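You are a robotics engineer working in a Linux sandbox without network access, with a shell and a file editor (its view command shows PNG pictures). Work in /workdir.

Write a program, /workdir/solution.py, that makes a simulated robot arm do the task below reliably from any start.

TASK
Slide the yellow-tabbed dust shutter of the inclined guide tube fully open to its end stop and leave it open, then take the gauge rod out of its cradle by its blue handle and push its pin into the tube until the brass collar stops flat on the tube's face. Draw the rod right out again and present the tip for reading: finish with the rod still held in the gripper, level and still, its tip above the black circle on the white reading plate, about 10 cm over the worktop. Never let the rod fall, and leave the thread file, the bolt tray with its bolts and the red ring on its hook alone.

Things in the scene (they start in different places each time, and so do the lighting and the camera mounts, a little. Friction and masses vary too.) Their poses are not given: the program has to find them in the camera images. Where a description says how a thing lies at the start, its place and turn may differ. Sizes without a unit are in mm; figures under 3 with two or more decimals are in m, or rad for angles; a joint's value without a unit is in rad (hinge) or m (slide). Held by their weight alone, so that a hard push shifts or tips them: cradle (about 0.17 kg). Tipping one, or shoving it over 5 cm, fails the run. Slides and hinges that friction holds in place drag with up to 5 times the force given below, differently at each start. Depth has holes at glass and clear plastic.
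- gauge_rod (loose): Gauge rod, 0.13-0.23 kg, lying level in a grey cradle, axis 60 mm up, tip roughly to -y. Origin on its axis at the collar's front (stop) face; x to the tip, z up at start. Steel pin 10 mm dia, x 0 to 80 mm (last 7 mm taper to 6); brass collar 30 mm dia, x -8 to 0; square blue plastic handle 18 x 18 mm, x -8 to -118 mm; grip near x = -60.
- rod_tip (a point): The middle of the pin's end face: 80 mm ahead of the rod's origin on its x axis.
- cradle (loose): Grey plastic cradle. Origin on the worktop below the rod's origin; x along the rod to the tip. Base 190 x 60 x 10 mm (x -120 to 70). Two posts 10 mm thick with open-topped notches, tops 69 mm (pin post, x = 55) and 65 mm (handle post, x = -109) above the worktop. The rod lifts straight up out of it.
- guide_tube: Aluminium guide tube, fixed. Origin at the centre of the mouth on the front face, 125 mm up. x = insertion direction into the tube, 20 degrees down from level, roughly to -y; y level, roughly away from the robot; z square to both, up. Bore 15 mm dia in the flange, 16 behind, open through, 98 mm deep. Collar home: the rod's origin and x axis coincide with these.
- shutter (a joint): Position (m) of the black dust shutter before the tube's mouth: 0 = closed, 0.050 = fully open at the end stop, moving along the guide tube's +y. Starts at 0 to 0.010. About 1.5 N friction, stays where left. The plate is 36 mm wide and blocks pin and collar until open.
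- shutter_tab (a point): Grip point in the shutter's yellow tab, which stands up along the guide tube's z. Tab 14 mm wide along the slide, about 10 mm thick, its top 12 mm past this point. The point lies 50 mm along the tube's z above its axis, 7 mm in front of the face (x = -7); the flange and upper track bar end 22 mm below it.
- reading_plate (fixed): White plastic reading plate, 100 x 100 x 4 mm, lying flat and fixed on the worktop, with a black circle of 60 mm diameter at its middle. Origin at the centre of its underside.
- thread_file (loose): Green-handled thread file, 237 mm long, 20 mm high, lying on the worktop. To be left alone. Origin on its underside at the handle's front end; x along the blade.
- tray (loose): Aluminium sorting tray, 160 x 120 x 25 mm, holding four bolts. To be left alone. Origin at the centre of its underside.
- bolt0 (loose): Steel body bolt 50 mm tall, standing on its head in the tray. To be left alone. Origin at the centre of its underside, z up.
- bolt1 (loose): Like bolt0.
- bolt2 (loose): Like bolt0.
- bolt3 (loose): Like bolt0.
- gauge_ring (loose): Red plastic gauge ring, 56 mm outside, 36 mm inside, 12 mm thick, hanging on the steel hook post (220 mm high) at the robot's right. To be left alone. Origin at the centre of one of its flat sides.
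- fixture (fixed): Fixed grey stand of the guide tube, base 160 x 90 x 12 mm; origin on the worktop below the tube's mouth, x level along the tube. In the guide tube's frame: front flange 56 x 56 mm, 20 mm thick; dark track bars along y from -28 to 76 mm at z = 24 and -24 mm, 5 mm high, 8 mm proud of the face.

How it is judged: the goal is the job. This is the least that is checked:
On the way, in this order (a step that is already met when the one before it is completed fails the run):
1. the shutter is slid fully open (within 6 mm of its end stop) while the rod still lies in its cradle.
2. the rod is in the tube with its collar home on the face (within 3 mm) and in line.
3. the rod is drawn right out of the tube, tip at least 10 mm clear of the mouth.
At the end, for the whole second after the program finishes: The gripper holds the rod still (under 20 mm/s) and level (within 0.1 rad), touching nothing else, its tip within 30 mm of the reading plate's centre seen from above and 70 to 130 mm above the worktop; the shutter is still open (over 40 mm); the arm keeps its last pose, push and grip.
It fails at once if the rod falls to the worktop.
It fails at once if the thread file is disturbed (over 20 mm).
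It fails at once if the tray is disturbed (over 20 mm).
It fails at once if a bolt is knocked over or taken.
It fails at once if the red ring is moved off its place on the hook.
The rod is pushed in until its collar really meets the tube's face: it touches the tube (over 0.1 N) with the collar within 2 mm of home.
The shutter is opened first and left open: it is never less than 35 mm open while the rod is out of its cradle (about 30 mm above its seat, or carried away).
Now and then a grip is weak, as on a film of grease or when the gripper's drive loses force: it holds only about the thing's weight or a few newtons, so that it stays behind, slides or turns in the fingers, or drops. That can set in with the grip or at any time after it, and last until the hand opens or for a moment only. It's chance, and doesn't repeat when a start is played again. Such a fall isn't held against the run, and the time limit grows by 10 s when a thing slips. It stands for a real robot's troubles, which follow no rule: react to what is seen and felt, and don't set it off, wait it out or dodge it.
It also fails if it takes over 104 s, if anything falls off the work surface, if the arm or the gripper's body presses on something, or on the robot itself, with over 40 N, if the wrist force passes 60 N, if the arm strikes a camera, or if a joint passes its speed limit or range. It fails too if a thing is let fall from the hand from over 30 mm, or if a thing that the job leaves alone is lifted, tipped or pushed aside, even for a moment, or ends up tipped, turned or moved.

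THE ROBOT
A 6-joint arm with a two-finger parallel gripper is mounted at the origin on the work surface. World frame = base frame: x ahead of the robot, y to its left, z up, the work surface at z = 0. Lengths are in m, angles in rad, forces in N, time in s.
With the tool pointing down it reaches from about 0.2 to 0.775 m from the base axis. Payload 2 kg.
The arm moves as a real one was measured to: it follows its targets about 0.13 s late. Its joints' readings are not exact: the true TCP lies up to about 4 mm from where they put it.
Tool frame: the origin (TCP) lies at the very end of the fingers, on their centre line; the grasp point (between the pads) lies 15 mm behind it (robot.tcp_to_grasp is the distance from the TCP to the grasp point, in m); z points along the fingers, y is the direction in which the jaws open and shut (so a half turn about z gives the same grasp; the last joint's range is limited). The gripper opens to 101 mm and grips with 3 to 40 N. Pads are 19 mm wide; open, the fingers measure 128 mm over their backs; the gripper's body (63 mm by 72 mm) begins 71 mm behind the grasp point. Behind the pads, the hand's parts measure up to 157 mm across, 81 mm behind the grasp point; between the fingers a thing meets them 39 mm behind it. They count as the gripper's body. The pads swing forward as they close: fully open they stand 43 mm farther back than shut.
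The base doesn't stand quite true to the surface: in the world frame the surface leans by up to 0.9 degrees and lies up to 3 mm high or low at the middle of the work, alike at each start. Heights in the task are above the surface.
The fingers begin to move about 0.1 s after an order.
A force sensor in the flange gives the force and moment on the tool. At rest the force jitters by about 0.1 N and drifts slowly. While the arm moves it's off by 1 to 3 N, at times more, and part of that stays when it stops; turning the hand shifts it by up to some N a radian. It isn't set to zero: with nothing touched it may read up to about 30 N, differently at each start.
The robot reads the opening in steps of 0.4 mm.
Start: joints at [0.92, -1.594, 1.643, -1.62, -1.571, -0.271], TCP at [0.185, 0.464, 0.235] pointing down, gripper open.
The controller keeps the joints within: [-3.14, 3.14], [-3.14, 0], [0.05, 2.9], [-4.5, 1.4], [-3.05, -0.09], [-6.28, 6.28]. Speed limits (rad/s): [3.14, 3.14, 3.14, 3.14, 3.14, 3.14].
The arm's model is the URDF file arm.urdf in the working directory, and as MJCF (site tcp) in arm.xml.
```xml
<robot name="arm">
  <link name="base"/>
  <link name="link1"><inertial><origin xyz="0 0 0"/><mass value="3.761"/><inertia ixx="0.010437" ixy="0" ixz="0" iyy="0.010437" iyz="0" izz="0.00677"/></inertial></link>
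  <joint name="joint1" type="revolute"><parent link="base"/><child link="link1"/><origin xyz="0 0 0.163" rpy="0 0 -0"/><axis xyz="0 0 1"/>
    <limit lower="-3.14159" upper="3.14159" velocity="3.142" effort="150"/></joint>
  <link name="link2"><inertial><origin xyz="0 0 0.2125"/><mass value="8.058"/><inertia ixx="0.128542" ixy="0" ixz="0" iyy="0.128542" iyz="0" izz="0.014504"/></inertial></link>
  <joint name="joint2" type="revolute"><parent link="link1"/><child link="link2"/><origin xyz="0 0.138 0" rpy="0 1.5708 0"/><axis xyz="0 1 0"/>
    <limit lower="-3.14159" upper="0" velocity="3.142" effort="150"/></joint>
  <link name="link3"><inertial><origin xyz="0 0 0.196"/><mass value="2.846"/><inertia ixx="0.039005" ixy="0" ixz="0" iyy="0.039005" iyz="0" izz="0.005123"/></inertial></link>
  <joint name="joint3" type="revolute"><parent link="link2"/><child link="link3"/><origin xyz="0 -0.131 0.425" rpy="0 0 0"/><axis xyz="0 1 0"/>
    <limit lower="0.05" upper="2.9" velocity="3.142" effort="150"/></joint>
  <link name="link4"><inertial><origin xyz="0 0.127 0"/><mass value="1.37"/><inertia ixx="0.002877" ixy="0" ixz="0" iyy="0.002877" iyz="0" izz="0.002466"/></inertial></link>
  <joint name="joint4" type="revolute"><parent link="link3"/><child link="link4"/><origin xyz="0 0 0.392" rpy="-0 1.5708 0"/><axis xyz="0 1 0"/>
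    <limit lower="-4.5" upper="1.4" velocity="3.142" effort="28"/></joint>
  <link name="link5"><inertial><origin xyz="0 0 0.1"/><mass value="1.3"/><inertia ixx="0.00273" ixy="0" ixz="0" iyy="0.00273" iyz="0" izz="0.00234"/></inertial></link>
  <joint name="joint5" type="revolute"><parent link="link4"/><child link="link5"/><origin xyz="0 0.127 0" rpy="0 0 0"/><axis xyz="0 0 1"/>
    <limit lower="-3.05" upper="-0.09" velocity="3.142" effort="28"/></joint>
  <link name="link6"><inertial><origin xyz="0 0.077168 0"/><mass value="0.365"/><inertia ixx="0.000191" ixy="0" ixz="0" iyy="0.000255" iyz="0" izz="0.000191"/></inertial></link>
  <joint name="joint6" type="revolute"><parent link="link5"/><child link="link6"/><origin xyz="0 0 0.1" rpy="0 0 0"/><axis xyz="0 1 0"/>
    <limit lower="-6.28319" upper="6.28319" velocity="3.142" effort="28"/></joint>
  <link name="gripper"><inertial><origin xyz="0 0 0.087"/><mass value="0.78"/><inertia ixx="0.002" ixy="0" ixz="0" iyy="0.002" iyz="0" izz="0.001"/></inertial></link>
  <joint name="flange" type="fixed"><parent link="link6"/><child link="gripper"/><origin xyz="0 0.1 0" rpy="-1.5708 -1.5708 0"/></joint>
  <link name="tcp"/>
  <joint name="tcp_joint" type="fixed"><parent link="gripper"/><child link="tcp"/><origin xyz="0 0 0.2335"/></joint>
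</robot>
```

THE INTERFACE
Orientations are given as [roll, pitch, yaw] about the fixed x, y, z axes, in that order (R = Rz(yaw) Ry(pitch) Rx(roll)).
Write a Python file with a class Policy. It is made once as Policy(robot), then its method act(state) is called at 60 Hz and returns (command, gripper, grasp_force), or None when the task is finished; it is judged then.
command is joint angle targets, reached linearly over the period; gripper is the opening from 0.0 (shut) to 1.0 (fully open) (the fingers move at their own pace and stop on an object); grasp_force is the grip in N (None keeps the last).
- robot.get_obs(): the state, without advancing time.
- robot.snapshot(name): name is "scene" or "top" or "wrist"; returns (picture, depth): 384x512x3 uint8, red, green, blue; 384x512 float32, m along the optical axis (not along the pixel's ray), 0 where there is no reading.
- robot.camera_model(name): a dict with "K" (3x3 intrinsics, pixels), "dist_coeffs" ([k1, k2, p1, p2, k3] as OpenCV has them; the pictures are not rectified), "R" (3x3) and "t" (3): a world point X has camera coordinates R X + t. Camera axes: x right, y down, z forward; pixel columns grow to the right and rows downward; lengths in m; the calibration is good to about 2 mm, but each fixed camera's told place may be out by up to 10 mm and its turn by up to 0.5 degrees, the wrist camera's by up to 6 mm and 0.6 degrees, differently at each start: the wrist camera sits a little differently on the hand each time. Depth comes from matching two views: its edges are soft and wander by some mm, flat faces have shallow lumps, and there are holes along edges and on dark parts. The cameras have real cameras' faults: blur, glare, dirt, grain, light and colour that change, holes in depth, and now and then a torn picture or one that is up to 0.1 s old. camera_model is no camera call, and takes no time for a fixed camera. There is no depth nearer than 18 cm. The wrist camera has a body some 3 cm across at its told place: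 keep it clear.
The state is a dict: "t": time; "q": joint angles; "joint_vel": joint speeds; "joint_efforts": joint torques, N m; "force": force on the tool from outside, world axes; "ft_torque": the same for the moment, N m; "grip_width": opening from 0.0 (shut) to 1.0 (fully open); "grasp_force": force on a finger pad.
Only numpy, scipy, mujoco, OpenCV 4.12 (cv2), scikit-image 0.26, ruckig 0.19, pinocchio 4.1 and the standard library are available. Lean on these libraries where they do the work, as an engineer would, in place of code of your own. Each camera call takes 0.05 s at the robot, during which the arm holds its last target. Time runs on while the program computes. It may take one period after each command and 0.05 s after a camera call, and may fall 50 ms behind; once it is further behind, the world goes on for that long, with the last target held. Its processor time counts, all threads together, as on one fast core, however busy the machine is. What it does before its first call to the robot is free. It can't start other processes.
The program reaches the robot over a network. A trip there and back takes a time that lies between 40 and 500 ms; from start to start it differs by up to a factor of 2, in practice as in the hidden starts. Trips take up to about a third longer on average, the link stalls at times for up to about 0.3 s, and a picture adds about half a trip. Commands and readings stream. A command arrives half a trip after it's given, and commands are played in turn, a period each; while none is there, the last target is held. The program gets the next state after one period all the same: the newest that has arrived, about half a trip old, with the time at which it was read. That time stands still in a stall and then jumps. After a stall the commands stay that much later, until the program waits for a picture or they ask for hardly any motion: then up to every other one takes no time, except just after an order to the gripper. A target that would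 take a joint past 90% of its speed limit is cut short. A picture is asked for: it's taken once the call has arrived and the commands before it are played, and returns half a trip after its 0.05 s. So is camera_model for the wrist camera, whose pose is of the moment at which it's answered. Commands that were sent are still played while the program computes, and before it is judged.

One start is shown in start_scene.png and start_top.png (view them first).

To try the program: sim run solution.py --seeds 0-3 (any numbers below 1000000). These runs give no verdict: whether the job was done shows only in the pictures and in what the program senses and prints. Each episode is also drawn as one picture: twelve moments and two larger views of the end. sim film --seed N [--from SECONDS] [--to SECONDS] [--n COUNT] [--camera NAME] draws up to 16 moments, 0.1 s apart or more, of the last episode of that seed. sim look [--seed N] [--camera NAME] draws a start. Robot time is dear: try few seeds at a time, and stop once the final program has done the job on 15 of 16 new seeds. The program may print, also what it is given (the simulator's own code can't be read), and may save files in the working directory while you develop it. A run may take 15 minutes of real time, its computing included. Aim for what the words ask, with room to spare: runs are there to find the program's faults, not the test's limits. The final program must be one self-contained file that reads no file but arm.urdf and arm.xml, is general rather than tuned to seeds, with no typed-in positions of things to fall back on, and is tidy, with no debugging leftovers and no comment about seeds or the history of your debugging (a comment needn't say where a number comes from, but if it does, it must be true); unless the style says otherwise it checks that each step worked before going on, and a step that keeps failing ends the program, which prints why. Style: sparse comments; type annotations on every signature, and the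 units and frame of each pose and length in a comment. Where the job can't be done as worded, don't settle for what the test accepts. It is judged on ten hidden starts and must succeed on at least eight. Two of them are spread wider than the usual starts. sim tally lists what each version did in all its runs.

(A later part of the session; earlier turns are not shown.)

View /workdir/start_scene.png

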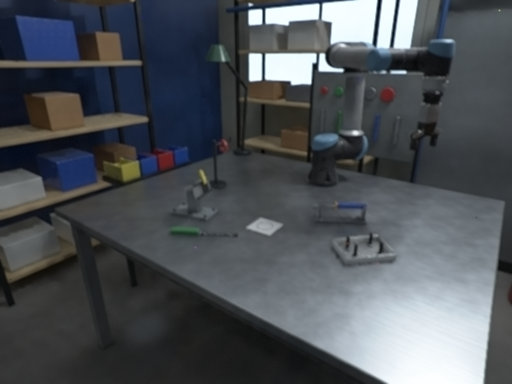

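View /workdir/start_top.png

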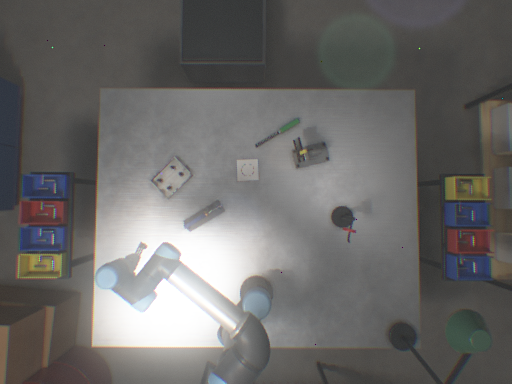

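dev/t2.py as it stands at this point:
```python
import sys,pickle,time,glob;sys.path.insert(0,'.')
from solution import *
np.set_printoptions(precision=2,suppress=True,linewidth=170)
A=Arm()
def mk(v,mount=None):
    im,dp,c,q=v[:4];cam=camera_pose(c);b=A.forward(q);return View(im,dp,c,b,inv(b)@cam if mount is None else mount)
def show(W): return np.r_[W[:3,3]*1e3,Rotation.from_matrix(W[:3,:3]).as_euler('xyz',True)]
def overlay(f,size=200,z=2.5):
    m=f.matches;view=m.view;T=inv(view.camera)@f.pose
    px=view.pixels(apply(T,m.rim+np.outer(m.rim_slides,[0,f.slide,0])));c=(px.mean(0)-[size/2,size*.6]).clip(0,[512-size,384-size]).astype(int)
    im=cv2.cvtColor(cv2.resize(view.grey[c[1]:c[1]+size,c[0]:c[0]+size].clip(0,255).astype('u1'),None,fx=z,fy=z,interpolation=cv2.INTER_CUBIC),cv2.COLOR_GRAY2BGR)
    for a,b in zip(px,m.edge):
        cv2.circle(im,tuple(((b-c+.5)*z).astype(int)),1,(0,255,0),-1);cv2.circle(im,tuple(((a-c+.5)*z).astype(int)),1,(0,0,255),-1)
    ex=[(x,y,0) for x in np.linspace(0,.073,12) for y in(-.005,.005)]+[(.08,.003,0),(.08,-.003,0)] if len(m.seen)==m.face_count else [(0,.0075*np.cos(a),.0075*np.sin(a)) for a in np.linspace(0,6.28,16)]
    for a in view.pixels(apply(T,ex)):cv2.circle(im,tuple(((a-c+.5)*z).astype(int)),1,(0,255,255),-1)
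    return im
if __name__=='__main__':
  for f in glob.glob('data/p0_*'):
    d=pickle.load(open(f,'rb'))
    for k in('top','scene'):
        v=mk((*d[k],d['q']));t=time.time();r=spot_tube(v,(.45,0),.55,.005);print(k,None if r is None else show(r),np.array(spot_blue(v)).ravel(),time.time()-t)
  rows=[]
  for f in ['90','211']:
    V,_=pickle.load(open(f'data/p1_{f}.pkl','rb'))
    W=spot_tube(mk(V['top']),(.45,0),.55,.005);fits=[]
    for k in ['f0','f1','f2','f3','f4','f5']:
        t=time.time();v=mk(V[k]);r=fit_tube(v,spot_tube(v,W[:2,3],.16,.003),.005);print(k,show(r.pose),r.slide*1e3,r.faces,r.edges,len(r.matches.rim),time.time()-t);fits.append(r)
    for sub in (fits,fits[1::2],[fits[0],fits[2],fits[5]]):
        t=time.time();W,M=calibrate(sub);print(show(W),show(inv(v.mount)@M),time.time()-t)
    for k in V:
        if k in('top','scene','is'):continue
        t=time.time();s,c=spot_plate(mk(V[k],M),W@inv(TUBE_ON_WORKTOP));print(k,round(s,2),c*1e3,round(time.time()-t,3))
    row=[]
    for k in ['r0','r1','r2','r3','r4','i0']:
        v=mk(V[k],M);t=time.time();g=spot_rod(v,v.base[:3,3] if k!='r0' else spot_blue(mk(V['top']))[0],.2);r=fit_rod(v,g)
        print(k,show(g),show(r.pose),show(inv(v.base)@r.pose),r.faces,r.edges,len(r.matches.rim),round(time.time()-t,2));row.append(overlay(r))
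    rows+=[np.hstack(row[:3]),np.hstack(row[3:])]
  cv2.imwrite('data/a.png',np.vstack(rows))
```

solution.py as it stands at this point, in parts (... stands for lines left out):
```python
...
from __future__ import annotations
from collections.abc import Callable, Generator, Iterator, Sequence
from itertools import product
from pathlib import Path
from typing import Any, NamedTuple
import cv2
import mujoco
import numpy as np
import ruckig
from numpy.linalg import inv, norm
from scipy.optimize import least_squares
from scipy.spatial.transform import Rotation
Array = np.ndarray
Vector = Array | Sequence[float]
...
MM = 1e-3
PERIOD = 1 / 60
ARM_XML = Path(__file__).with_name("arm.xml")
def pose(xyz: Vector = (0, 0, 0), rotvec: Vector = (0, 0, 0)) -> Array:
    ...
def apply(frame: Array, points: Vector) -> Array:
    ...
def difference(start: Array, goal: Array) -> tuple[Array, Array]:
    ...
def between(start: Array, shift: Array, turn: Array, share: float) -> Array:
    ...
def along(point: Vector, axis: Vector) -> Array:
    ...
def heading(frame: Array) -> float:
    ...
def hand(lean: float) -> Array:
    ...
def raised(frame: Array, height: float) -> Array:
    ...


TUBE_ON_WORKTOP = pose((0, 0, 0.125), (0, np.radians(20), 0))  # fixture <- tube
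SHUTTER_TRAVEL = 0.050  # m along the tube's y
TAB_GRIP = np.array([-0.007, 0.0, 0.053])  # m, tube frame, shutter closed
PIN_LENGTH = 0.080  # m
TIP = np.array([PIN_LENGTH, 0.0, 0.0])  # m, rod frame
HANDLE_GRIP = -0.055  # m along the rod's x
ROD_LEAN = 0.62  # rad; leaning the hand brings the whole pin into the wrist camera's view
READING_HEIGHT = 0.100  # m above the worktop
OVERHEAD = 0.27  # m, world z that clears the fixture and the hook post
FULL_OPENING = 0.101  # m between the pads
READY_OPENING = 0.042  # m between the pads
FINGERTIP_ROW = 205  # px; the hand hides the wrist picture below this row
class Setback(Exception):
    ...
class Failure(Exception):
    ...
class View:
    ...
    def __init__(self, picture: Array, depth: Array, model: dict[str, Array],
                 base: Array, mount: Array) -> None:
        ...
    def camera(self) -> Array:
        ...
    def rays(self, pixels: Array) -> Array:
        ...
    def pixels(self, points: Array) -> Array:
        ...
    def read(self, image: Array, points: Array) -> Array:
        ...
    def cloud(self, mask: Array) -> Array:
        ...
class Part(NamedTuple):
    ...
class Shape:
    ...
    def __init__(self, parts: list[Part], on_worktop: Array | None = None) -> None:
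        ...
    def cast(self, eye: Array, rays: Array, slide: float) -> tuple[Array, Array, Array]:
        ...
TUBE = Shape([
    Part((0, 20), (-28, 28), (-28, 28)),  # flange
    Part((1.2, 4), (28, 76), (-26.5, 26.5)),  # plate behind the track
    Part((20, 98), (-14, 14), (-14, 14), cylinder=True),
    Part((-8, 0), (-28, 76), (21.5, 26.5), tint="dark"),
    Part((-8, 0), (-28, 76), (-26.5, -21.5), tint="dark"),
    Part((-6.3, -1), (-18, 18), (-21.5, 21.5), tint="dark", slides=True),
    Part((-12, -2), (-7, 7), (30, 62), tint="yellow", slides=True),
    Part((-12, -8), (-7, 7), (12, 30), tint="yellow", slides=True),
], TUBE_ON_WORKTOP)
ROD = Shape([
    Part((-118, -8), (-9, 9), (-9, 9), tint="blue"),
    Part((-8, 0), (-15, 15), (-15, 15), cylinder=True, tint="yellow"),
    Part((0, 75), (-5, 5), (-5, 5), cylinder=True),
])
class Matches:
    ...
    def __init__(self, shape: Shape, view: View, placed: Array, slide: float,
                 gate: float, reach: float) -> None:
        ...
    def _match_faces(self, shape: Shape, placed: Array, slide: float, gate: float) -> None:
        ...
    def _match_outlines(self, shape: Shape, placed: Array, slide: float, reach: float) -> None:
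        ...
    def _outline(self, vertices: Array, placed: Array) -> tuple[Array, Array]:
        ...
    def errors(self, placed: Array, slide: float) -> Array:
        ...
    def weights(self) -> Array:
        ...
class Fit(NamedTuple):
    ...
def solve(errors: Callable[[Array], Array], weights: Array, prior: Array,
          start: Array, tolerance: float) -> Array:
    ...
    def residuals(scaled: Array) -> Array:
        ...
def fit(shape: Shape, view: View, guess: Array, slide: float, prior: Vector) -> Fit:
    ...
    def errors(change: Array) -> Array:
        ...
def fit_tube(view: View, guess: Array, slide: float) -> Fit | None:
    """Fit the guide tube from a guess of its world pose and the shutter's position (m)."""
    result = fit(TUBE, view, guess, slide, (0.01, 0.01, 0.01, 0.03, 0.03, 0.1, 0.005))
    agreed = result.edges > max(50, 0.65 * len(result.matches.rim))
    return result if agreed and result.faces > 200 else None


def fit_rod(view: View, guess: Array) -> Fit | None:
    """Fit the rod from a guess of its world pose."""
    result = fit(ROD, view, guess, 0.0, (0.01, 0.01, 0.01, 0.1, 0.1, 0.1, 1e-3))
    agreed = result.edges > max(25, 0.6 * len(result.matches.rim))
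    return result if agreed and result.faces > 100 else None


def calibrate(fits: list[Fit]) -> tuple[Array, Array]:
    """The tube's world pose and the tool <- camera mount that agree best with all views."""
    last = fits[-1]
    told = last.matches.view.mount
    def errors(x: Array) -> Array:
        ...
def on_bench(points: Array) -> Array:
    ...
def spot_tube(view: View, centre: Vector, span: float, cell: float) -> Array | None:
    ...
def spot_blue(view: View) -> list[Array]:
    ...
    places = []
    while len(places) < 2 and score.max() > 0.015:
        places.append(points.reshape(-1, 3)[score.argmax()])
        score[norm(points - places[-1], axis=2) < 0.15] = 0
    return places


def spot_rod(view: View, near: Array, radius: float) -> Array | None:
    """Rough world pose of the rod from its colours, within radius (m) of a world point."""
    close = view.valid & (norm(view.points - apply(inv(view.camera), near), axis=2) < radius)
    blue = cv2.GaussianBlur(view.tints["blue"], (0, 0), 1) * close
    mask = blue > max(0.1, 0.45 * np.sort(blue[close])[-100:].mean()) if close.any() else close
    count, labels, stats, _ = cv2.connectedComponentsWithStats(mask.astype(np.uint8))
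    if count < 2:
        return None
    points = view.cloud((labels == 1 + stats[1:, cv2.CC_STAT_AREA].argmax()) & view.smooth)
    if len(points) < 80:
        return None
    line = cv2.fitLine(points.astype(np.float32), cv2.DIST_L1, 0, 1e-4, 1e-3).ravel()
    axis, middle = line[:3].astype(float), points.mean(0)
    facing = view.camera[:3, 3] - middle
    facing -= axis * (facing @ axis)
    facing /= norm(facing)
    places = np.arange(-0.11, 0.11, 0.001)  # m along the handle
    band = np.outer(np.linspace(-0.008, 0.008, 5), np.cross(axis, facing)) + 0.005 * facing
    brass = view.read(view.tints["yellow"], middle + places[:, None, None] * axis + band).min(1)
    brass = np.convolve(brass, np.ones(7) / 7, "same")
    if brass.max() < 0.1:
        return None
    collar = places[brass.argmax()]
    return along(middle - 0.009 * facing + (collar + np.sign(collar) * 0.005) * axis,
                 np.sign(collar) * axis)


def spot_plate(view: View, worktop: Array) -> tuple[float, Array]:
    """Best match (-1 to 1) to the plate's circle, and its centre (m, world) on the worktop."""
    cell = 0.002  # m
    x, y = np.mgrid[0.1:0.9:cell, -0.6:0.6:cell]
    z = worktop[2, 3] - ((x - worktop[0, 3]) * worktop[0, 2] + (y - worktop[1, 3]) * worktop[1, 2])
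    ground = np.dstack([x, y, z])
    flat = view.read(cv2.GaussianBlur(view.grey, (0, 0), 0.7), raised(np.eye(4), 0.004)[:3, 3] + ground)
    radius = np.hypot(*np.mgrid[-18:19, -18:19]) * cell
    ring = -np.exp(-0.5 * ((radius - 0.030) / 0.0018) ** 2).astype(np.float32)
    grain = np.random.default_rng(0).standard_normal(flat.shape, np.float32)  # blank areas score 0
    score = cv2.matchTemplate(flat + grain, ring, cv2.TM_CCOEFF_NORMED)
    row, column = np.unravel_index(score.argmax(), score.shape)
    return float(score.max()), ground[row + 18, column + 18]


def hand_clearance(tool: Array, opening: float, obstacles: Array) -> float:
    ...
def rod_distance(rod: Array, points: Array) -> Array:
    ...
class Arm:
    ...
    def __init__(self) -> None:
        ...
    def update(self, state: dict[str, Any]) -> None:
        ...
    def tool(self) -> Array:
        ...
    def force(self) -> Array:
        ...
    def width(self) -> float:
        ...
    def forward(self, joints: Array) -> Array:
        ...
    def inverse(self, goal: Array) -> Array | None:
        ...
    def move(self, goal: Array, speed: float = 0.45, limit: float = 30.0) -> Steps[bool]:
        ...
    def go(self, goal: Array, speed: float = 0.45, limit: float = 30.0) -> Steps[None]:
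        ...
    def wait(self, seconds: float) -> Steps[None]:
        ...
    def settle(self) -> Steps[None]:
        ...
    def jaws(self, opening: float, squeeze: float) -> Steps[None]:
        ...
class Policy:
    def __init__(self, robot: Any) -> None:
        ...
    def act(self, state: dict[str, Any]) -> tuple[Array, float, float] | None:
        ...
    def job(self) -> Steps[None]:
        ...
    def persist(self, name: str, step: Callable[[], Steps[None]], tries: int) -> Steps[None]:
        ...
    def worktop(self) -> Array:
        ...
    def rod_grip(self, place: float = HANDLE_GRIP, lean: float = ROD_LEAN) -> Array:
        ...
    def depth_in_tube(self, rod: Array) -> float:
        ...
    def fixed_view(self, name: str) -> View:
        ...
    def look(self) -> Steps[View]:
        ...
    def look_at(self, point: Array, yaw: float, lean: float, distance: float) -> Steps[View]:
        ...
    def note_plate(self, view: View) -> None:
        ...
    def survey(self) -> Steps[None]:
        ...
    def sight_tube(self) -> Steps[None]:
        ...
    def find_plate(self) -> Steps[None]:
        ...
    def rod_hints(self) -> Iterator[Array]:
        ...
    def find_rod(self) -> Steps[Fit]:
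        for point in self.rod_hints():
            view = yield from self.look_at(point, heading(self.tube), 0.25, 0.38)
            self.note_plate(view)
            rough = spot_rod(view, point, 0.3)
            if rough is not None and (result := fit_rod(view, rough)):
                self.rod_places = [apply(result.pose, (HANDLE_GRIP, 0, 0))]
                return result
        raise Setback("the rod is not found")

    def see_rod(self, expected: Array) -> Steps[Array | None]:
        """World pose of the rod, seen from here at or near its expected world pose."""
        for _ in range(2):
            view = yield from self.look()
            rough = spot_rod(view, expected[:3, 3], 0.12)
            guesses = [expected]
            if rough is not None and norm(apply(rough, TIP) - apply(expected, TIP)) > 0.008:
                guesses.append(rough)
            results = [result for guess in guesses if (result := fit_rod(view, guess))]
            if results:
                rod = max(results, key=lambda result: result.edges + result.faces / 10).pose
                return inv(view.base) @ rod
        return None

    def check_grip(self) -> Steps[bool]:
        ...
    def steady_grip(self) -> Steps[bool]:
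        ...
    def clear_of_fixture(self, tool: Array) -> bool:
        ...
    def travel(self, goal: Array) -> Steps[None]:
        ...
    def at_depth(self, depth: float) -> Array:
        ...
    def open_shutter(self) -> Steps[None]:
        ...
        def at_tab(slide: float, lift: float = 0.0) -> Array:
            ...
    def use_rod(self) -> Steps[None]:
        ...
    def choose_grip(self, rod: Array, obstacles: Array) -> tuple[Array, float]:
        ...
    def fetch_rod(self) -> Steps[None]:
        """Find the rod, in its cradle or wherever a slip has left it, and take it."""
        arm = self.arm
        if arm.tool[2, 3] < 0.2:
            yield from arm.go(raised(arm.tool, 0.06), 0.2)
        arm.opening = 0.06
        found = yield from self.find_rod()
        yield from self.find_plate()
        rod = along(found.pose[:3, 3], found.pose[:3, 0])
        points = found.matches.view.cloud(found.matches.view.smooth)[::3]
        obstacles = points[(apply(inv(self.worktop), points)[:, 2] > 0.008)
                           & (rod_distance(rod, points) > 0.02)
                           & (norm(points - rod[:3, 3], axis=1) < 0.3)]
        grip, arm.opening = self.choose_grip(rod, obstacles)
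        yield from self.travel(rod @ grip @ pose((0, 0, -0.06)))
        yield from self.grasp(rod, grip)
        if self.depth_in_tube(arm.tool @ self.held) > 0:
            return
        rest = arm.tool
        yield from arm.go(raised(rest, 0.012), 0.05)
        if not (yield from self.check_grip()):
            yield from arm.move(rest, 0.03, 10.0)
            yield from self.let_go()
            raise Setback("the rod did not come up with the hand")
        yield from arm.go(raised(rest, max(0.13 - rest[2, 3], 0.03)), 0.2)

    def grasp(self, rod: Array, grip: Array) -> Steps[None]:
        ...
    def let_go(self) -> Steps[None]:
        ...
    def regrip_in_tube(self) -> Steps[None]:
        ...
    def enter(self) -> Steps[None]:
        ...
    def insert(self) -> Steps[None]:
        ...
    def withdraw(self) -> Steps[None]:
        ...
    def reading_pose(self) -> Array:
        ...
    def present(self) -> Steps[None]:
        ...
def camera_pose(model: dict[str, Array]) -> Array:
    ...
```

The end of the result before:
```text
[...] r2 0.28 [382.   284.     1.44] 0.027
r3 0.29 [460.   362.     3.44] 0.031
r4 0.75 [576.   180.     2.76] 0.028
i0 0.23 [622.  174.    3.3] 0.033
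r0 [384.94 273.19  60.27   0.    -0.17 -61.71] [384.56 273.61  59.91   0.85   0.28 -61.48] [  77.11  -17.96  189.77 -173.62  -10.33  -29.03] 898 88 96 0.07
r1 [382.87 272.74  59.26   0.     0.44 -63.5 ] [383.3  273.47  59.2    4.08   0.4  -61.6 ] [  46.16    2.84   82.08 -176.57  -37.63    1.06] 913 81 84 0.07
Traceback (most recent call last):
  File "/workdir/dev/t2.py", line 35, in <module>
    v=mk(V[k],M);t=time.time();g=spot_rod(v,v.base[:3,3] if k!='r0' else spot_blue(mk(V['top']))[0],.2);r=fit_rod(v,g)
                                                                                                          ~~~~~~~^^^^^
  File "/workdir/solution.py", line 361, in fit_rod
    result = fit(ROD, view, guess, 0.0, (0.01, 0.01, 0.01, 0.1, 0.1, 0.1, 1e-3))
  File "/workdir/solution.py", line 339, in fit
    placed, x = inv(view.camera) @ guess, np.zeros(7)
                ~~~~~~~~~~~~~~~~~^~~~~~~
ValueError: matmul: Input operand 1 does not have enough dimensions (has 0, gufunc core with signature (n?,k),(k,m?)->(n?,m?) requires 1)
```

```bash
cd /workdir; cat > dev/t3.py <<'E'
from t2 import *
rows=[]
for f in ['90','211']:
    V,_=pickle.load(open(f'data/p1_{f}.pkl','rb'));row=[]
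    for k in ['r0','r1','r2','r4']:
        v=mk(V[k]);im=np.dstack([v.tints['blue']*200,v.valid*80,v.tints['yellow']*200]).clip(0,255).astype('u1');row.append(im)
    rows.append(np.hstack(row))
cv2.imwrite('data/a.png',np.vstack(rows))
E
python dev/t3.py
```

View /workdir/data/a.png

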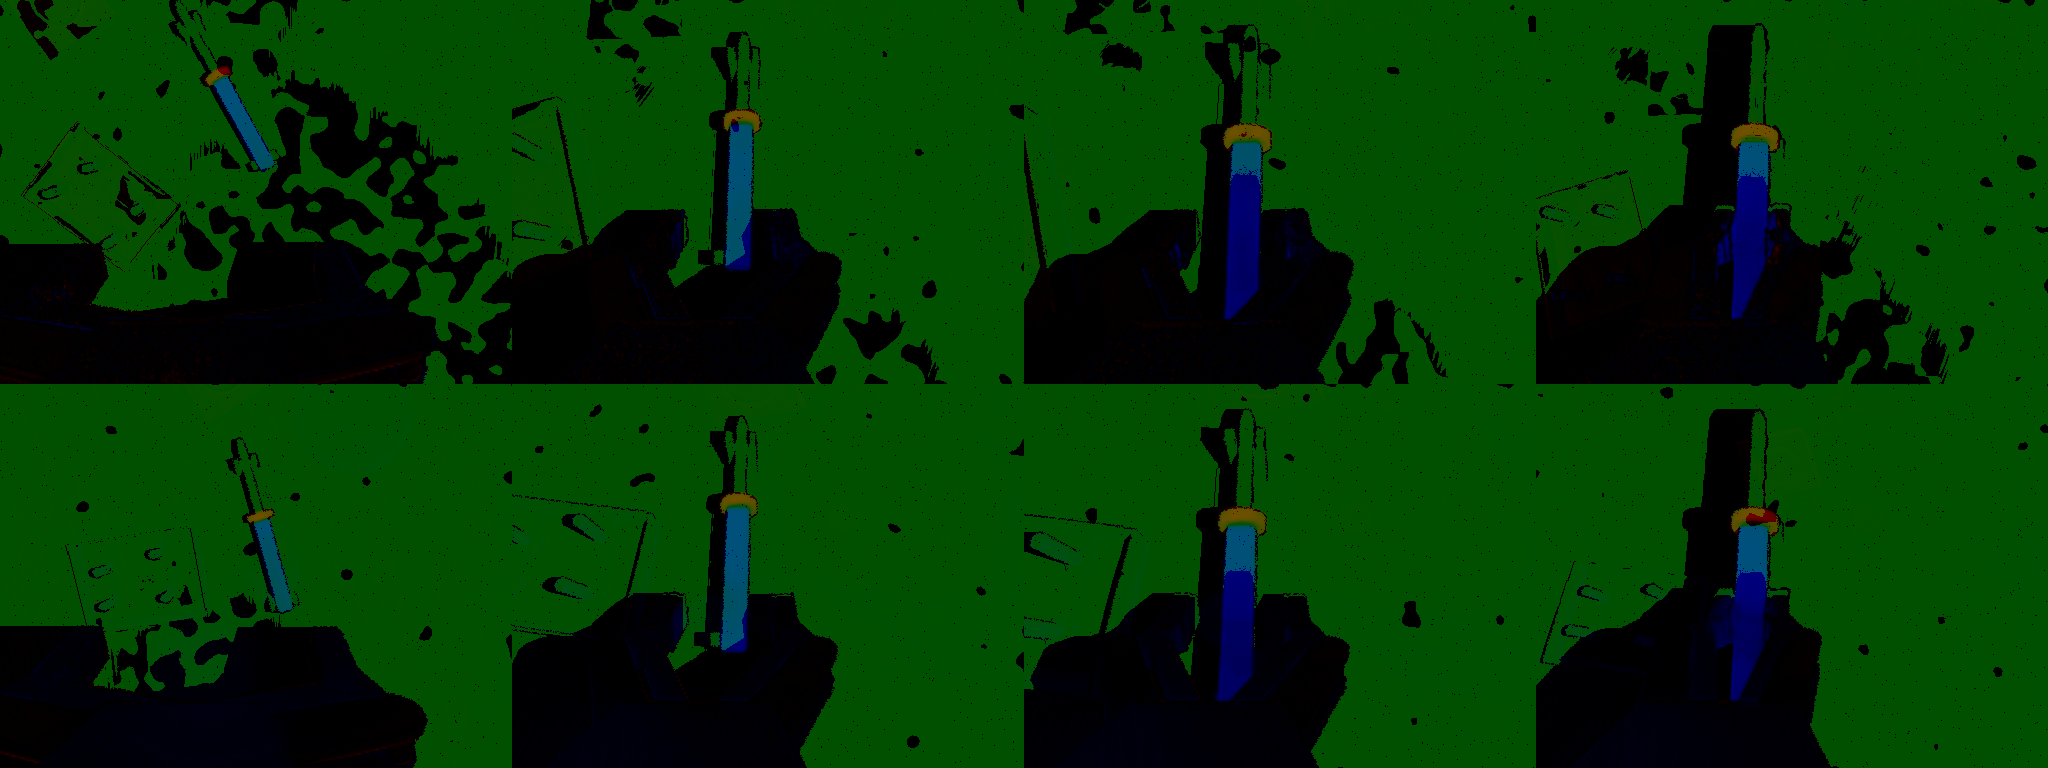

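```bash
cd /workdir; python - <<'E'
s=open('solution.py').read()
def rep(a,b):
    global s
    assert s.count(a)==1,a
    s=s.replace(a,b)
rep('''def fit_rod(view: View, guess: Array) -> Fit | None:
    """Fit the rod from a guess of its world pose."""
    result = fit(ROD, view, guess, 0.0, (0.01, 0.01, 0.01, 0.1, 0.1, 0.1, 1e-3))
    agreed = result.edges > max(25, 0.6 * len(result.matches.rim))
    return result if agreed and result.faces > 100 else None
''','''def fit_rod(view: View, guesses: list[Array]) -> Fit | None:
    """The best fit of the rod from guesses of its world pose."""
    results = []
    for guess in guesses:
        result = fit(ROD, view, guess, 0.0, (0.01, 0.01, 0.01, 0.01, 0.03, 0.05, MM))
        if result.edges > max(25, 0.6 * len(result.matches.rim)) and result.faces > 100:
            results.append(result)
    return max(results, key=lambda result: result.edges + result.faces / 10, default=None)
''')
rep('''def spot_rod(view: View, near: Array, radius: float) -> Array | None:
    """Rough world pose of the rod from its colours, within radius (m) of a world point."""
    close = view.valid & (norm(view.points - apply(inv(view.camera), near), axis=2) < radius)
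    blue = cv2.GaussianBlur(view.tints["blue"], (0, 0), 1) * close
    mask = blue > max(0.1, 0.45 * np.sort(blue[close])[-100:].mean()) if close.any() else close
    count, labels, stats, _ = cv2.connectedComponentsWithStats(mask.astype(np.uint8))
    if count < 2:
        return None
    points = view.cloud((labels == 1 + stats[1:, cv2.CC_STAT_AREA].argmax()) & view.smooth)
    if len(points) < 80:
''','''def patch(view: View, tint: str, region: Array) -> Array:
    """World points (m) of the largest patch of a colour among the masked pixels."""
    strength = cv2.GaussianBlur(view.tints[tint], (0, 0), 1) * (region & view.valid)
    mask = strength > max(0.1, 0.45 * np.partition(strength, -50, axis=None)[-50])
    joined = cv2.dilate(mask.astype(np.uint8), None, iterations=4)
    count, labels, stats, _ = cv2.connectedComponentsWithStats(joined)
    largest = 1 + stats[1:, cv2.CC_STAT_AREA].argmax() if count > 1 else -1
    return view.cloud((labels == largest) & mask & view.smooth)


def spot_collar(view: View) -> Array | None:
    """World point (m) of the middle of the rod's collar, if it is ahead of the jaws."""
    local = apply(view.mount, view.points)
    points = patch(view, "yellow", (abs(local[..., 1]) < 0.025) & (norm(local, axis=2) < 0.16))
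    if len(points) < 40:
        return None
    middle = points.mean(0)
    ray = middle - view.camera[:3, 3]
    return middle + 0.011 * ray / norm(ray)


def spot_rod(view: View, near: Array) -> Array | None:
    """Rough world pose of the rod from its colours, in the area about a world point (m)."""
    points = patch(view, "blue", norm(view.points - apply(inv(view.camera), near), axis=2) < 0.3)
    if len(points) < 150:
''')
rep('''            rough = spot_rod(view, point, 0.3)
            if rough is not None and (result := fit_rod(view, rough)):
''','''            rough = spot_rod(view, point)
            if rough is None:
                continue
            rolls = [rough @ pose(rotvec=(roll, 0, 0)) for roll in (0.0, 0.4, -0.4, 0.78)]
            if result := fit_rod(view, rolls):
''')
rep('''        """World pose of the rod, seen from here at or near its expected world pose."""
        for _ in range(2):
            view = yield from self.look()
            rough = spot_rod(view, expected[:3, 3], 0.12)
            guesses = [expected]
            if rough is not None and norm(apply(rough, TIP) - apply(expected, TIP)) > 0.008:
                guesses.append(rough)
            results = [result for guess in guesses if (result := fit_rod(view, guess))]
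            if results:
                rod = max(results, key=lambda result: result.edges + result.faces / 10).pose
                return inv(view.base) @ rod
''','''        """Tool <- rod, seen from here; it may have slid or swung from its expected world pose."""
        for _ in range(2):
            view = yield from self.look()
            guesses, collar = [expected], spot_collar(view)
            if collar is not None and norm(collar - apply(expected, COLLAR)) > 0.004:
                x, _, z = apply(inv(expected), collar) - (HANDLE_GRIP, 0, 0)
                for swing in (0.0, np.arctan2(-z, x)):
                    guess = expected @ pose(rotvec=(0, swing, 0))
                    guesses.append(pose(collar - apply(guess, COLLAR)) @ guess)
            if result := fit_rod(view, guesses):
                return inv(view.base) @ result.pose
''')
rep('''HANDLE_GRIP =''','''COLLAR = np.array([-0.004, 0.0, 0.0])  # m, rod frame
HANDLE_GRIP =''')
rep("yield from self.grasp(rod, grip)\n","yield from self.grasp(found.pose, grip)\n")
rep("raised(np.eye(4), 0.004)[:3, 3] + ground","ground + (0, 0, 0.004)")
open('solution.py','w').write(s)
t=open('dev/t2.py').read()
a=t.index("        v=mk(V[k],M);t=time.time();g=spot_rod");b=t.index("        print(k,show(g)")
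t=t[:a]+"""        v=mk(V[k],M);t=time.time()
        g=spot_rod(v,spot_blue(mk(V['top']))[0]) if k=='r0' else (r.pose if k in('r1','r2','r3') else v.base@held)
        r=fit_rod(v,[g]);held=inv(v.base)@r.pose
        c=spot_collar(v)
        if c is not None:print('   collar',apply(inv(r.pose),c)*1e3)
"""+t[b:]
open('dev/t2.py','w').write(t)
E
OMP_NUM_THREADS=1 python dev/t2.py | tail -n +9
```

View /workdir/data/a.png

```text
f0 [ 464.28  -87.98  125.61    0.26   20.62 -103.31] 8.042135341065812 784 142 150 0.1018819808959961
f1 [ 463.45  -85.67  125.65   -0.04   20.5  -103.67] 8.827667579273738 949 173 187 0.1069478988647461
f2 [ 459.69  -84.24  125.25    0.45   21.31 -103.18] 8.78461327598844 1018 124 139 0.10885047912597656
f3 [ 462.81  -79.76  124.97    1.18   21.16 -103.14] 7.8626124249356 853 99 110 0.10866832733154297
f4 [ 461.7   -79.29  122.35    0.74   21.18 -102.79] 8.345653295156886 1061 165 176 0.10974574089050293
f5 [ 459.98  -79.59  119.83    0.34   20.97 -103.12] 8.482681539184014 1088 186 203 0.12016701698303223
[ 462.31  -83.63  121.44    0.68   20.83 -103.5 ] [-3.03 -3.32  1.68  0.27  0.2   0.75] 0.11035418510437012
[ 461.95  -83.92  121.01    0.59   20.83 -103.41] [-3.54 -3.61  1.76  0.23  0.31  0.64] 0.06435275077819824
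[ 462.45  -83.01  123.02    0.62   20.87 -103.37] [-3.55 -3.3   0.06  0.28  0.22  0.55] 0.06327676773071289
start 0.32 [468.   362.     3.55] 0.046
f0 0.24 [ 468.   -134.     -2.56] 0.028
f1 0.22 [ 408.   -258.     -4.89] 0.023
f2 0.23 [426.   -94.    -2.63] 0.026
f3 0.79 [580.   178.     2.79] 0.022
f4 0.27 [ 516.   -140.     -1.99] 0.026
f5 0.26 [ 402.  -244.    -4.8] 0.024
r0 0.33 [562.   350.     4.67] 0.023
r1 0.29 [384.   280.     1.41] 0.026
r2 0.28 [382.   284.     1.44] 0.023
r3 0.29 [460.   362.     3.44] 0.026
r4 0.75 [576.   180.     2.76] 0.022
i0 0.23 [622.  174.    3.3] 0.026
r0 [384.94 273.19  60.27   0.    -0.17 -61.71] [384.48 273.61  59.92   0.04   0.28 -61.44] [  77.11  -17.89  189.76 -174.42  -10.33  -29.07] 899 88 95 0.07
   collar [-0.    0.89  1.52]
r1 [384.48 273.61  59.92   0.04   0.28 -61.44] [383.26 273.5   59.21   0.51   0.43 -61.3 ] [  46.13    2.85   82.05 -179.91  -37.67    0.69] 929 74 85 0.04
   collar [-0.73  1.09  1.15]
r2 [383.26 273.5   59.21   0.51   0.43 -61.3 ] [383.48 273.17  59.24   0.88   0.14 -61.43] [  46.42    2.83   22.24 -179.63  -37.38    0.84] 856 67 83 0.04
   collar [-0.33  3.63  1.8 ]
r3 [383.48 273.17  59.24   0.88   0.14 -61.43] [386.38 273.97  59.31   1.15   0.28 -61.14] [  46.84    0.02   22.78 -179.17  -37.54    0.48] 867 71 83 0.04
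   collar [-0.49  1.87  1.54]
r4 [386.09 273.98 208.86   1.1    0.31 -61.15] [386.07 274.31 208.66   1.43   0.29 -61.28] [  46.48   -0.12   22.76 -178.94  -37.52    0.64] 868 67 85 0.04
   collar [-0.35  0.74  1.26]
i0 [469.12  38.48 166.89   1.24  20.34 -90.56] [469.22  38.72 167.05   1.61  20.37 -90.56] [  46.29   -0.22   22.54 -178.57  -37.55    0.65] 885 61 86 0.04
f0 [ 476.81 -209.43  121.17    1.18   20.91 -101.08] 5.903285346617051 754 135 137 0.10924148559570312
f1 [ 475.12 -208.48  122.57    0.91   20.79 -101.03] 6.132902889306834 993 183 183 0.10668373107910156
f2 [ 468.68 -206.61  121.16    0.85   20.48 -100.77] 5.915011401324448 921 120 128 0.10763955116271973
f3 [ 471.34 -198.89  121.02    0.48   20.74 -101.51] 5.835401435698039 845 98 111 0.10628795623779297
f4 [ 470.59 -199.44  118.51    0.28   20.91 -101.27] 5.9582389171958 913 171 171 0.11291384696960449
f5 [ 469.63 -200.69  116.03    0.15   20.78 -101.69] 6.025048577081491 1036 197 199 0.11596298217773438
[ 472.83 -204.16  120.03    0.79   20.8  -101.25] [-0.77 -4.26 -1.34  0.12 -0.41  0.16] 0.11020255088806152
[ 472.53 -204.3   119.83    0.67   20.78 -101.2 ] [-1.31 -4.4  -1.36  0.11 -0.27  0.04] 0.06331753730773926
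[ 473.05 -203.65  121.2     0.79   20.81 -101.23] [-1.38 -4.18 -2.57  0.15 -0.39  0.11] 0.06839489936828613
start 0.19 [308.  128.   -2.6] 0.032
f0 0.23 [ 472.   -254.     -4.41] 0.026
f1 0.23 [ 812.  -532.    -2.3] 0.025
f2 0.69 [524.    90.     0.31] 0.025
f3 0.47 [524.    90.     0.31] 0.023
f4 0.28 [ 526.   -258.     -3.62] 0.023
f5 0.26 [ 432.   -280.     -5.32] 0.024
r0 0.32 [568.   372.     4.21] 0.023
r1 0.31 [608.   336.     4.42] 0.024
r2 0.27 [608.   338.     4.44] 0.025
r3 0.27 [608.   338.     4.44] 0.024
r4 0.27 [610.   338.     4.47] 0.023
i0 0.22 [ 470.   -206.     -3.89] 0.023
r0 [476.58 263.28  60.01   0.     0.6  -74.  ] [475.26 264.09  60.06  -0.01   0.65 -74.49] [  19.03   26.07  177.87 -176.9   -11.68  -15.85] 829 86 86 0.07
   collar [-0.22  1.74  2.09]
r1 [475.26 264.09  60.06  -0.01   0.65 -74.49] [474.33 262.99  59.52   0.49   0.62 -74.62] [  47.23   -0.72   82.49 -179.83  -37.86    0.53] 986 79 85 0.04
   collar [-0.53  1.53  1.76]
r2 [474.33 262.99  59.52   0.49   0.62 -74.62] [474.35 262.82  59.74   0.74   0.3  -74.22] [  47.49   -0.69   22.44 -179.28  -37.54    0.03] 763 70 77 0.05
   collar [-0.54  0.84  1.72]
r3 [474.35 262.82  59.74   0.74   0.3  -74.22] [474.35 262.6   59.72   1.05   0.35 -74.23] [  47.56   -0.55   22.72 -178.99  -37.59    0.05] 772 69 79 0.04
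   collar [-0.17  3.99  1.1 ]
r4 [474.2  262.58 209.36   1.01   0.36 -74.25] [474.3  262.78 209.21   1.39   0.55 -74.48] [  47.33   -0.7    22.74 -178.79  -37.78    0.34] 912 71 82 0.04
   collar [-0.59  1.02  1.58]
i0 [487.9  -83.92 167.14   1.28  20.61 -90.3 ] [487.91 -84.08 167.1    1.71  20.6  -90.16] [  47.48   -0.72   22.82 -178.31  -37.78    0.17] 1005 62 79 0.05
```

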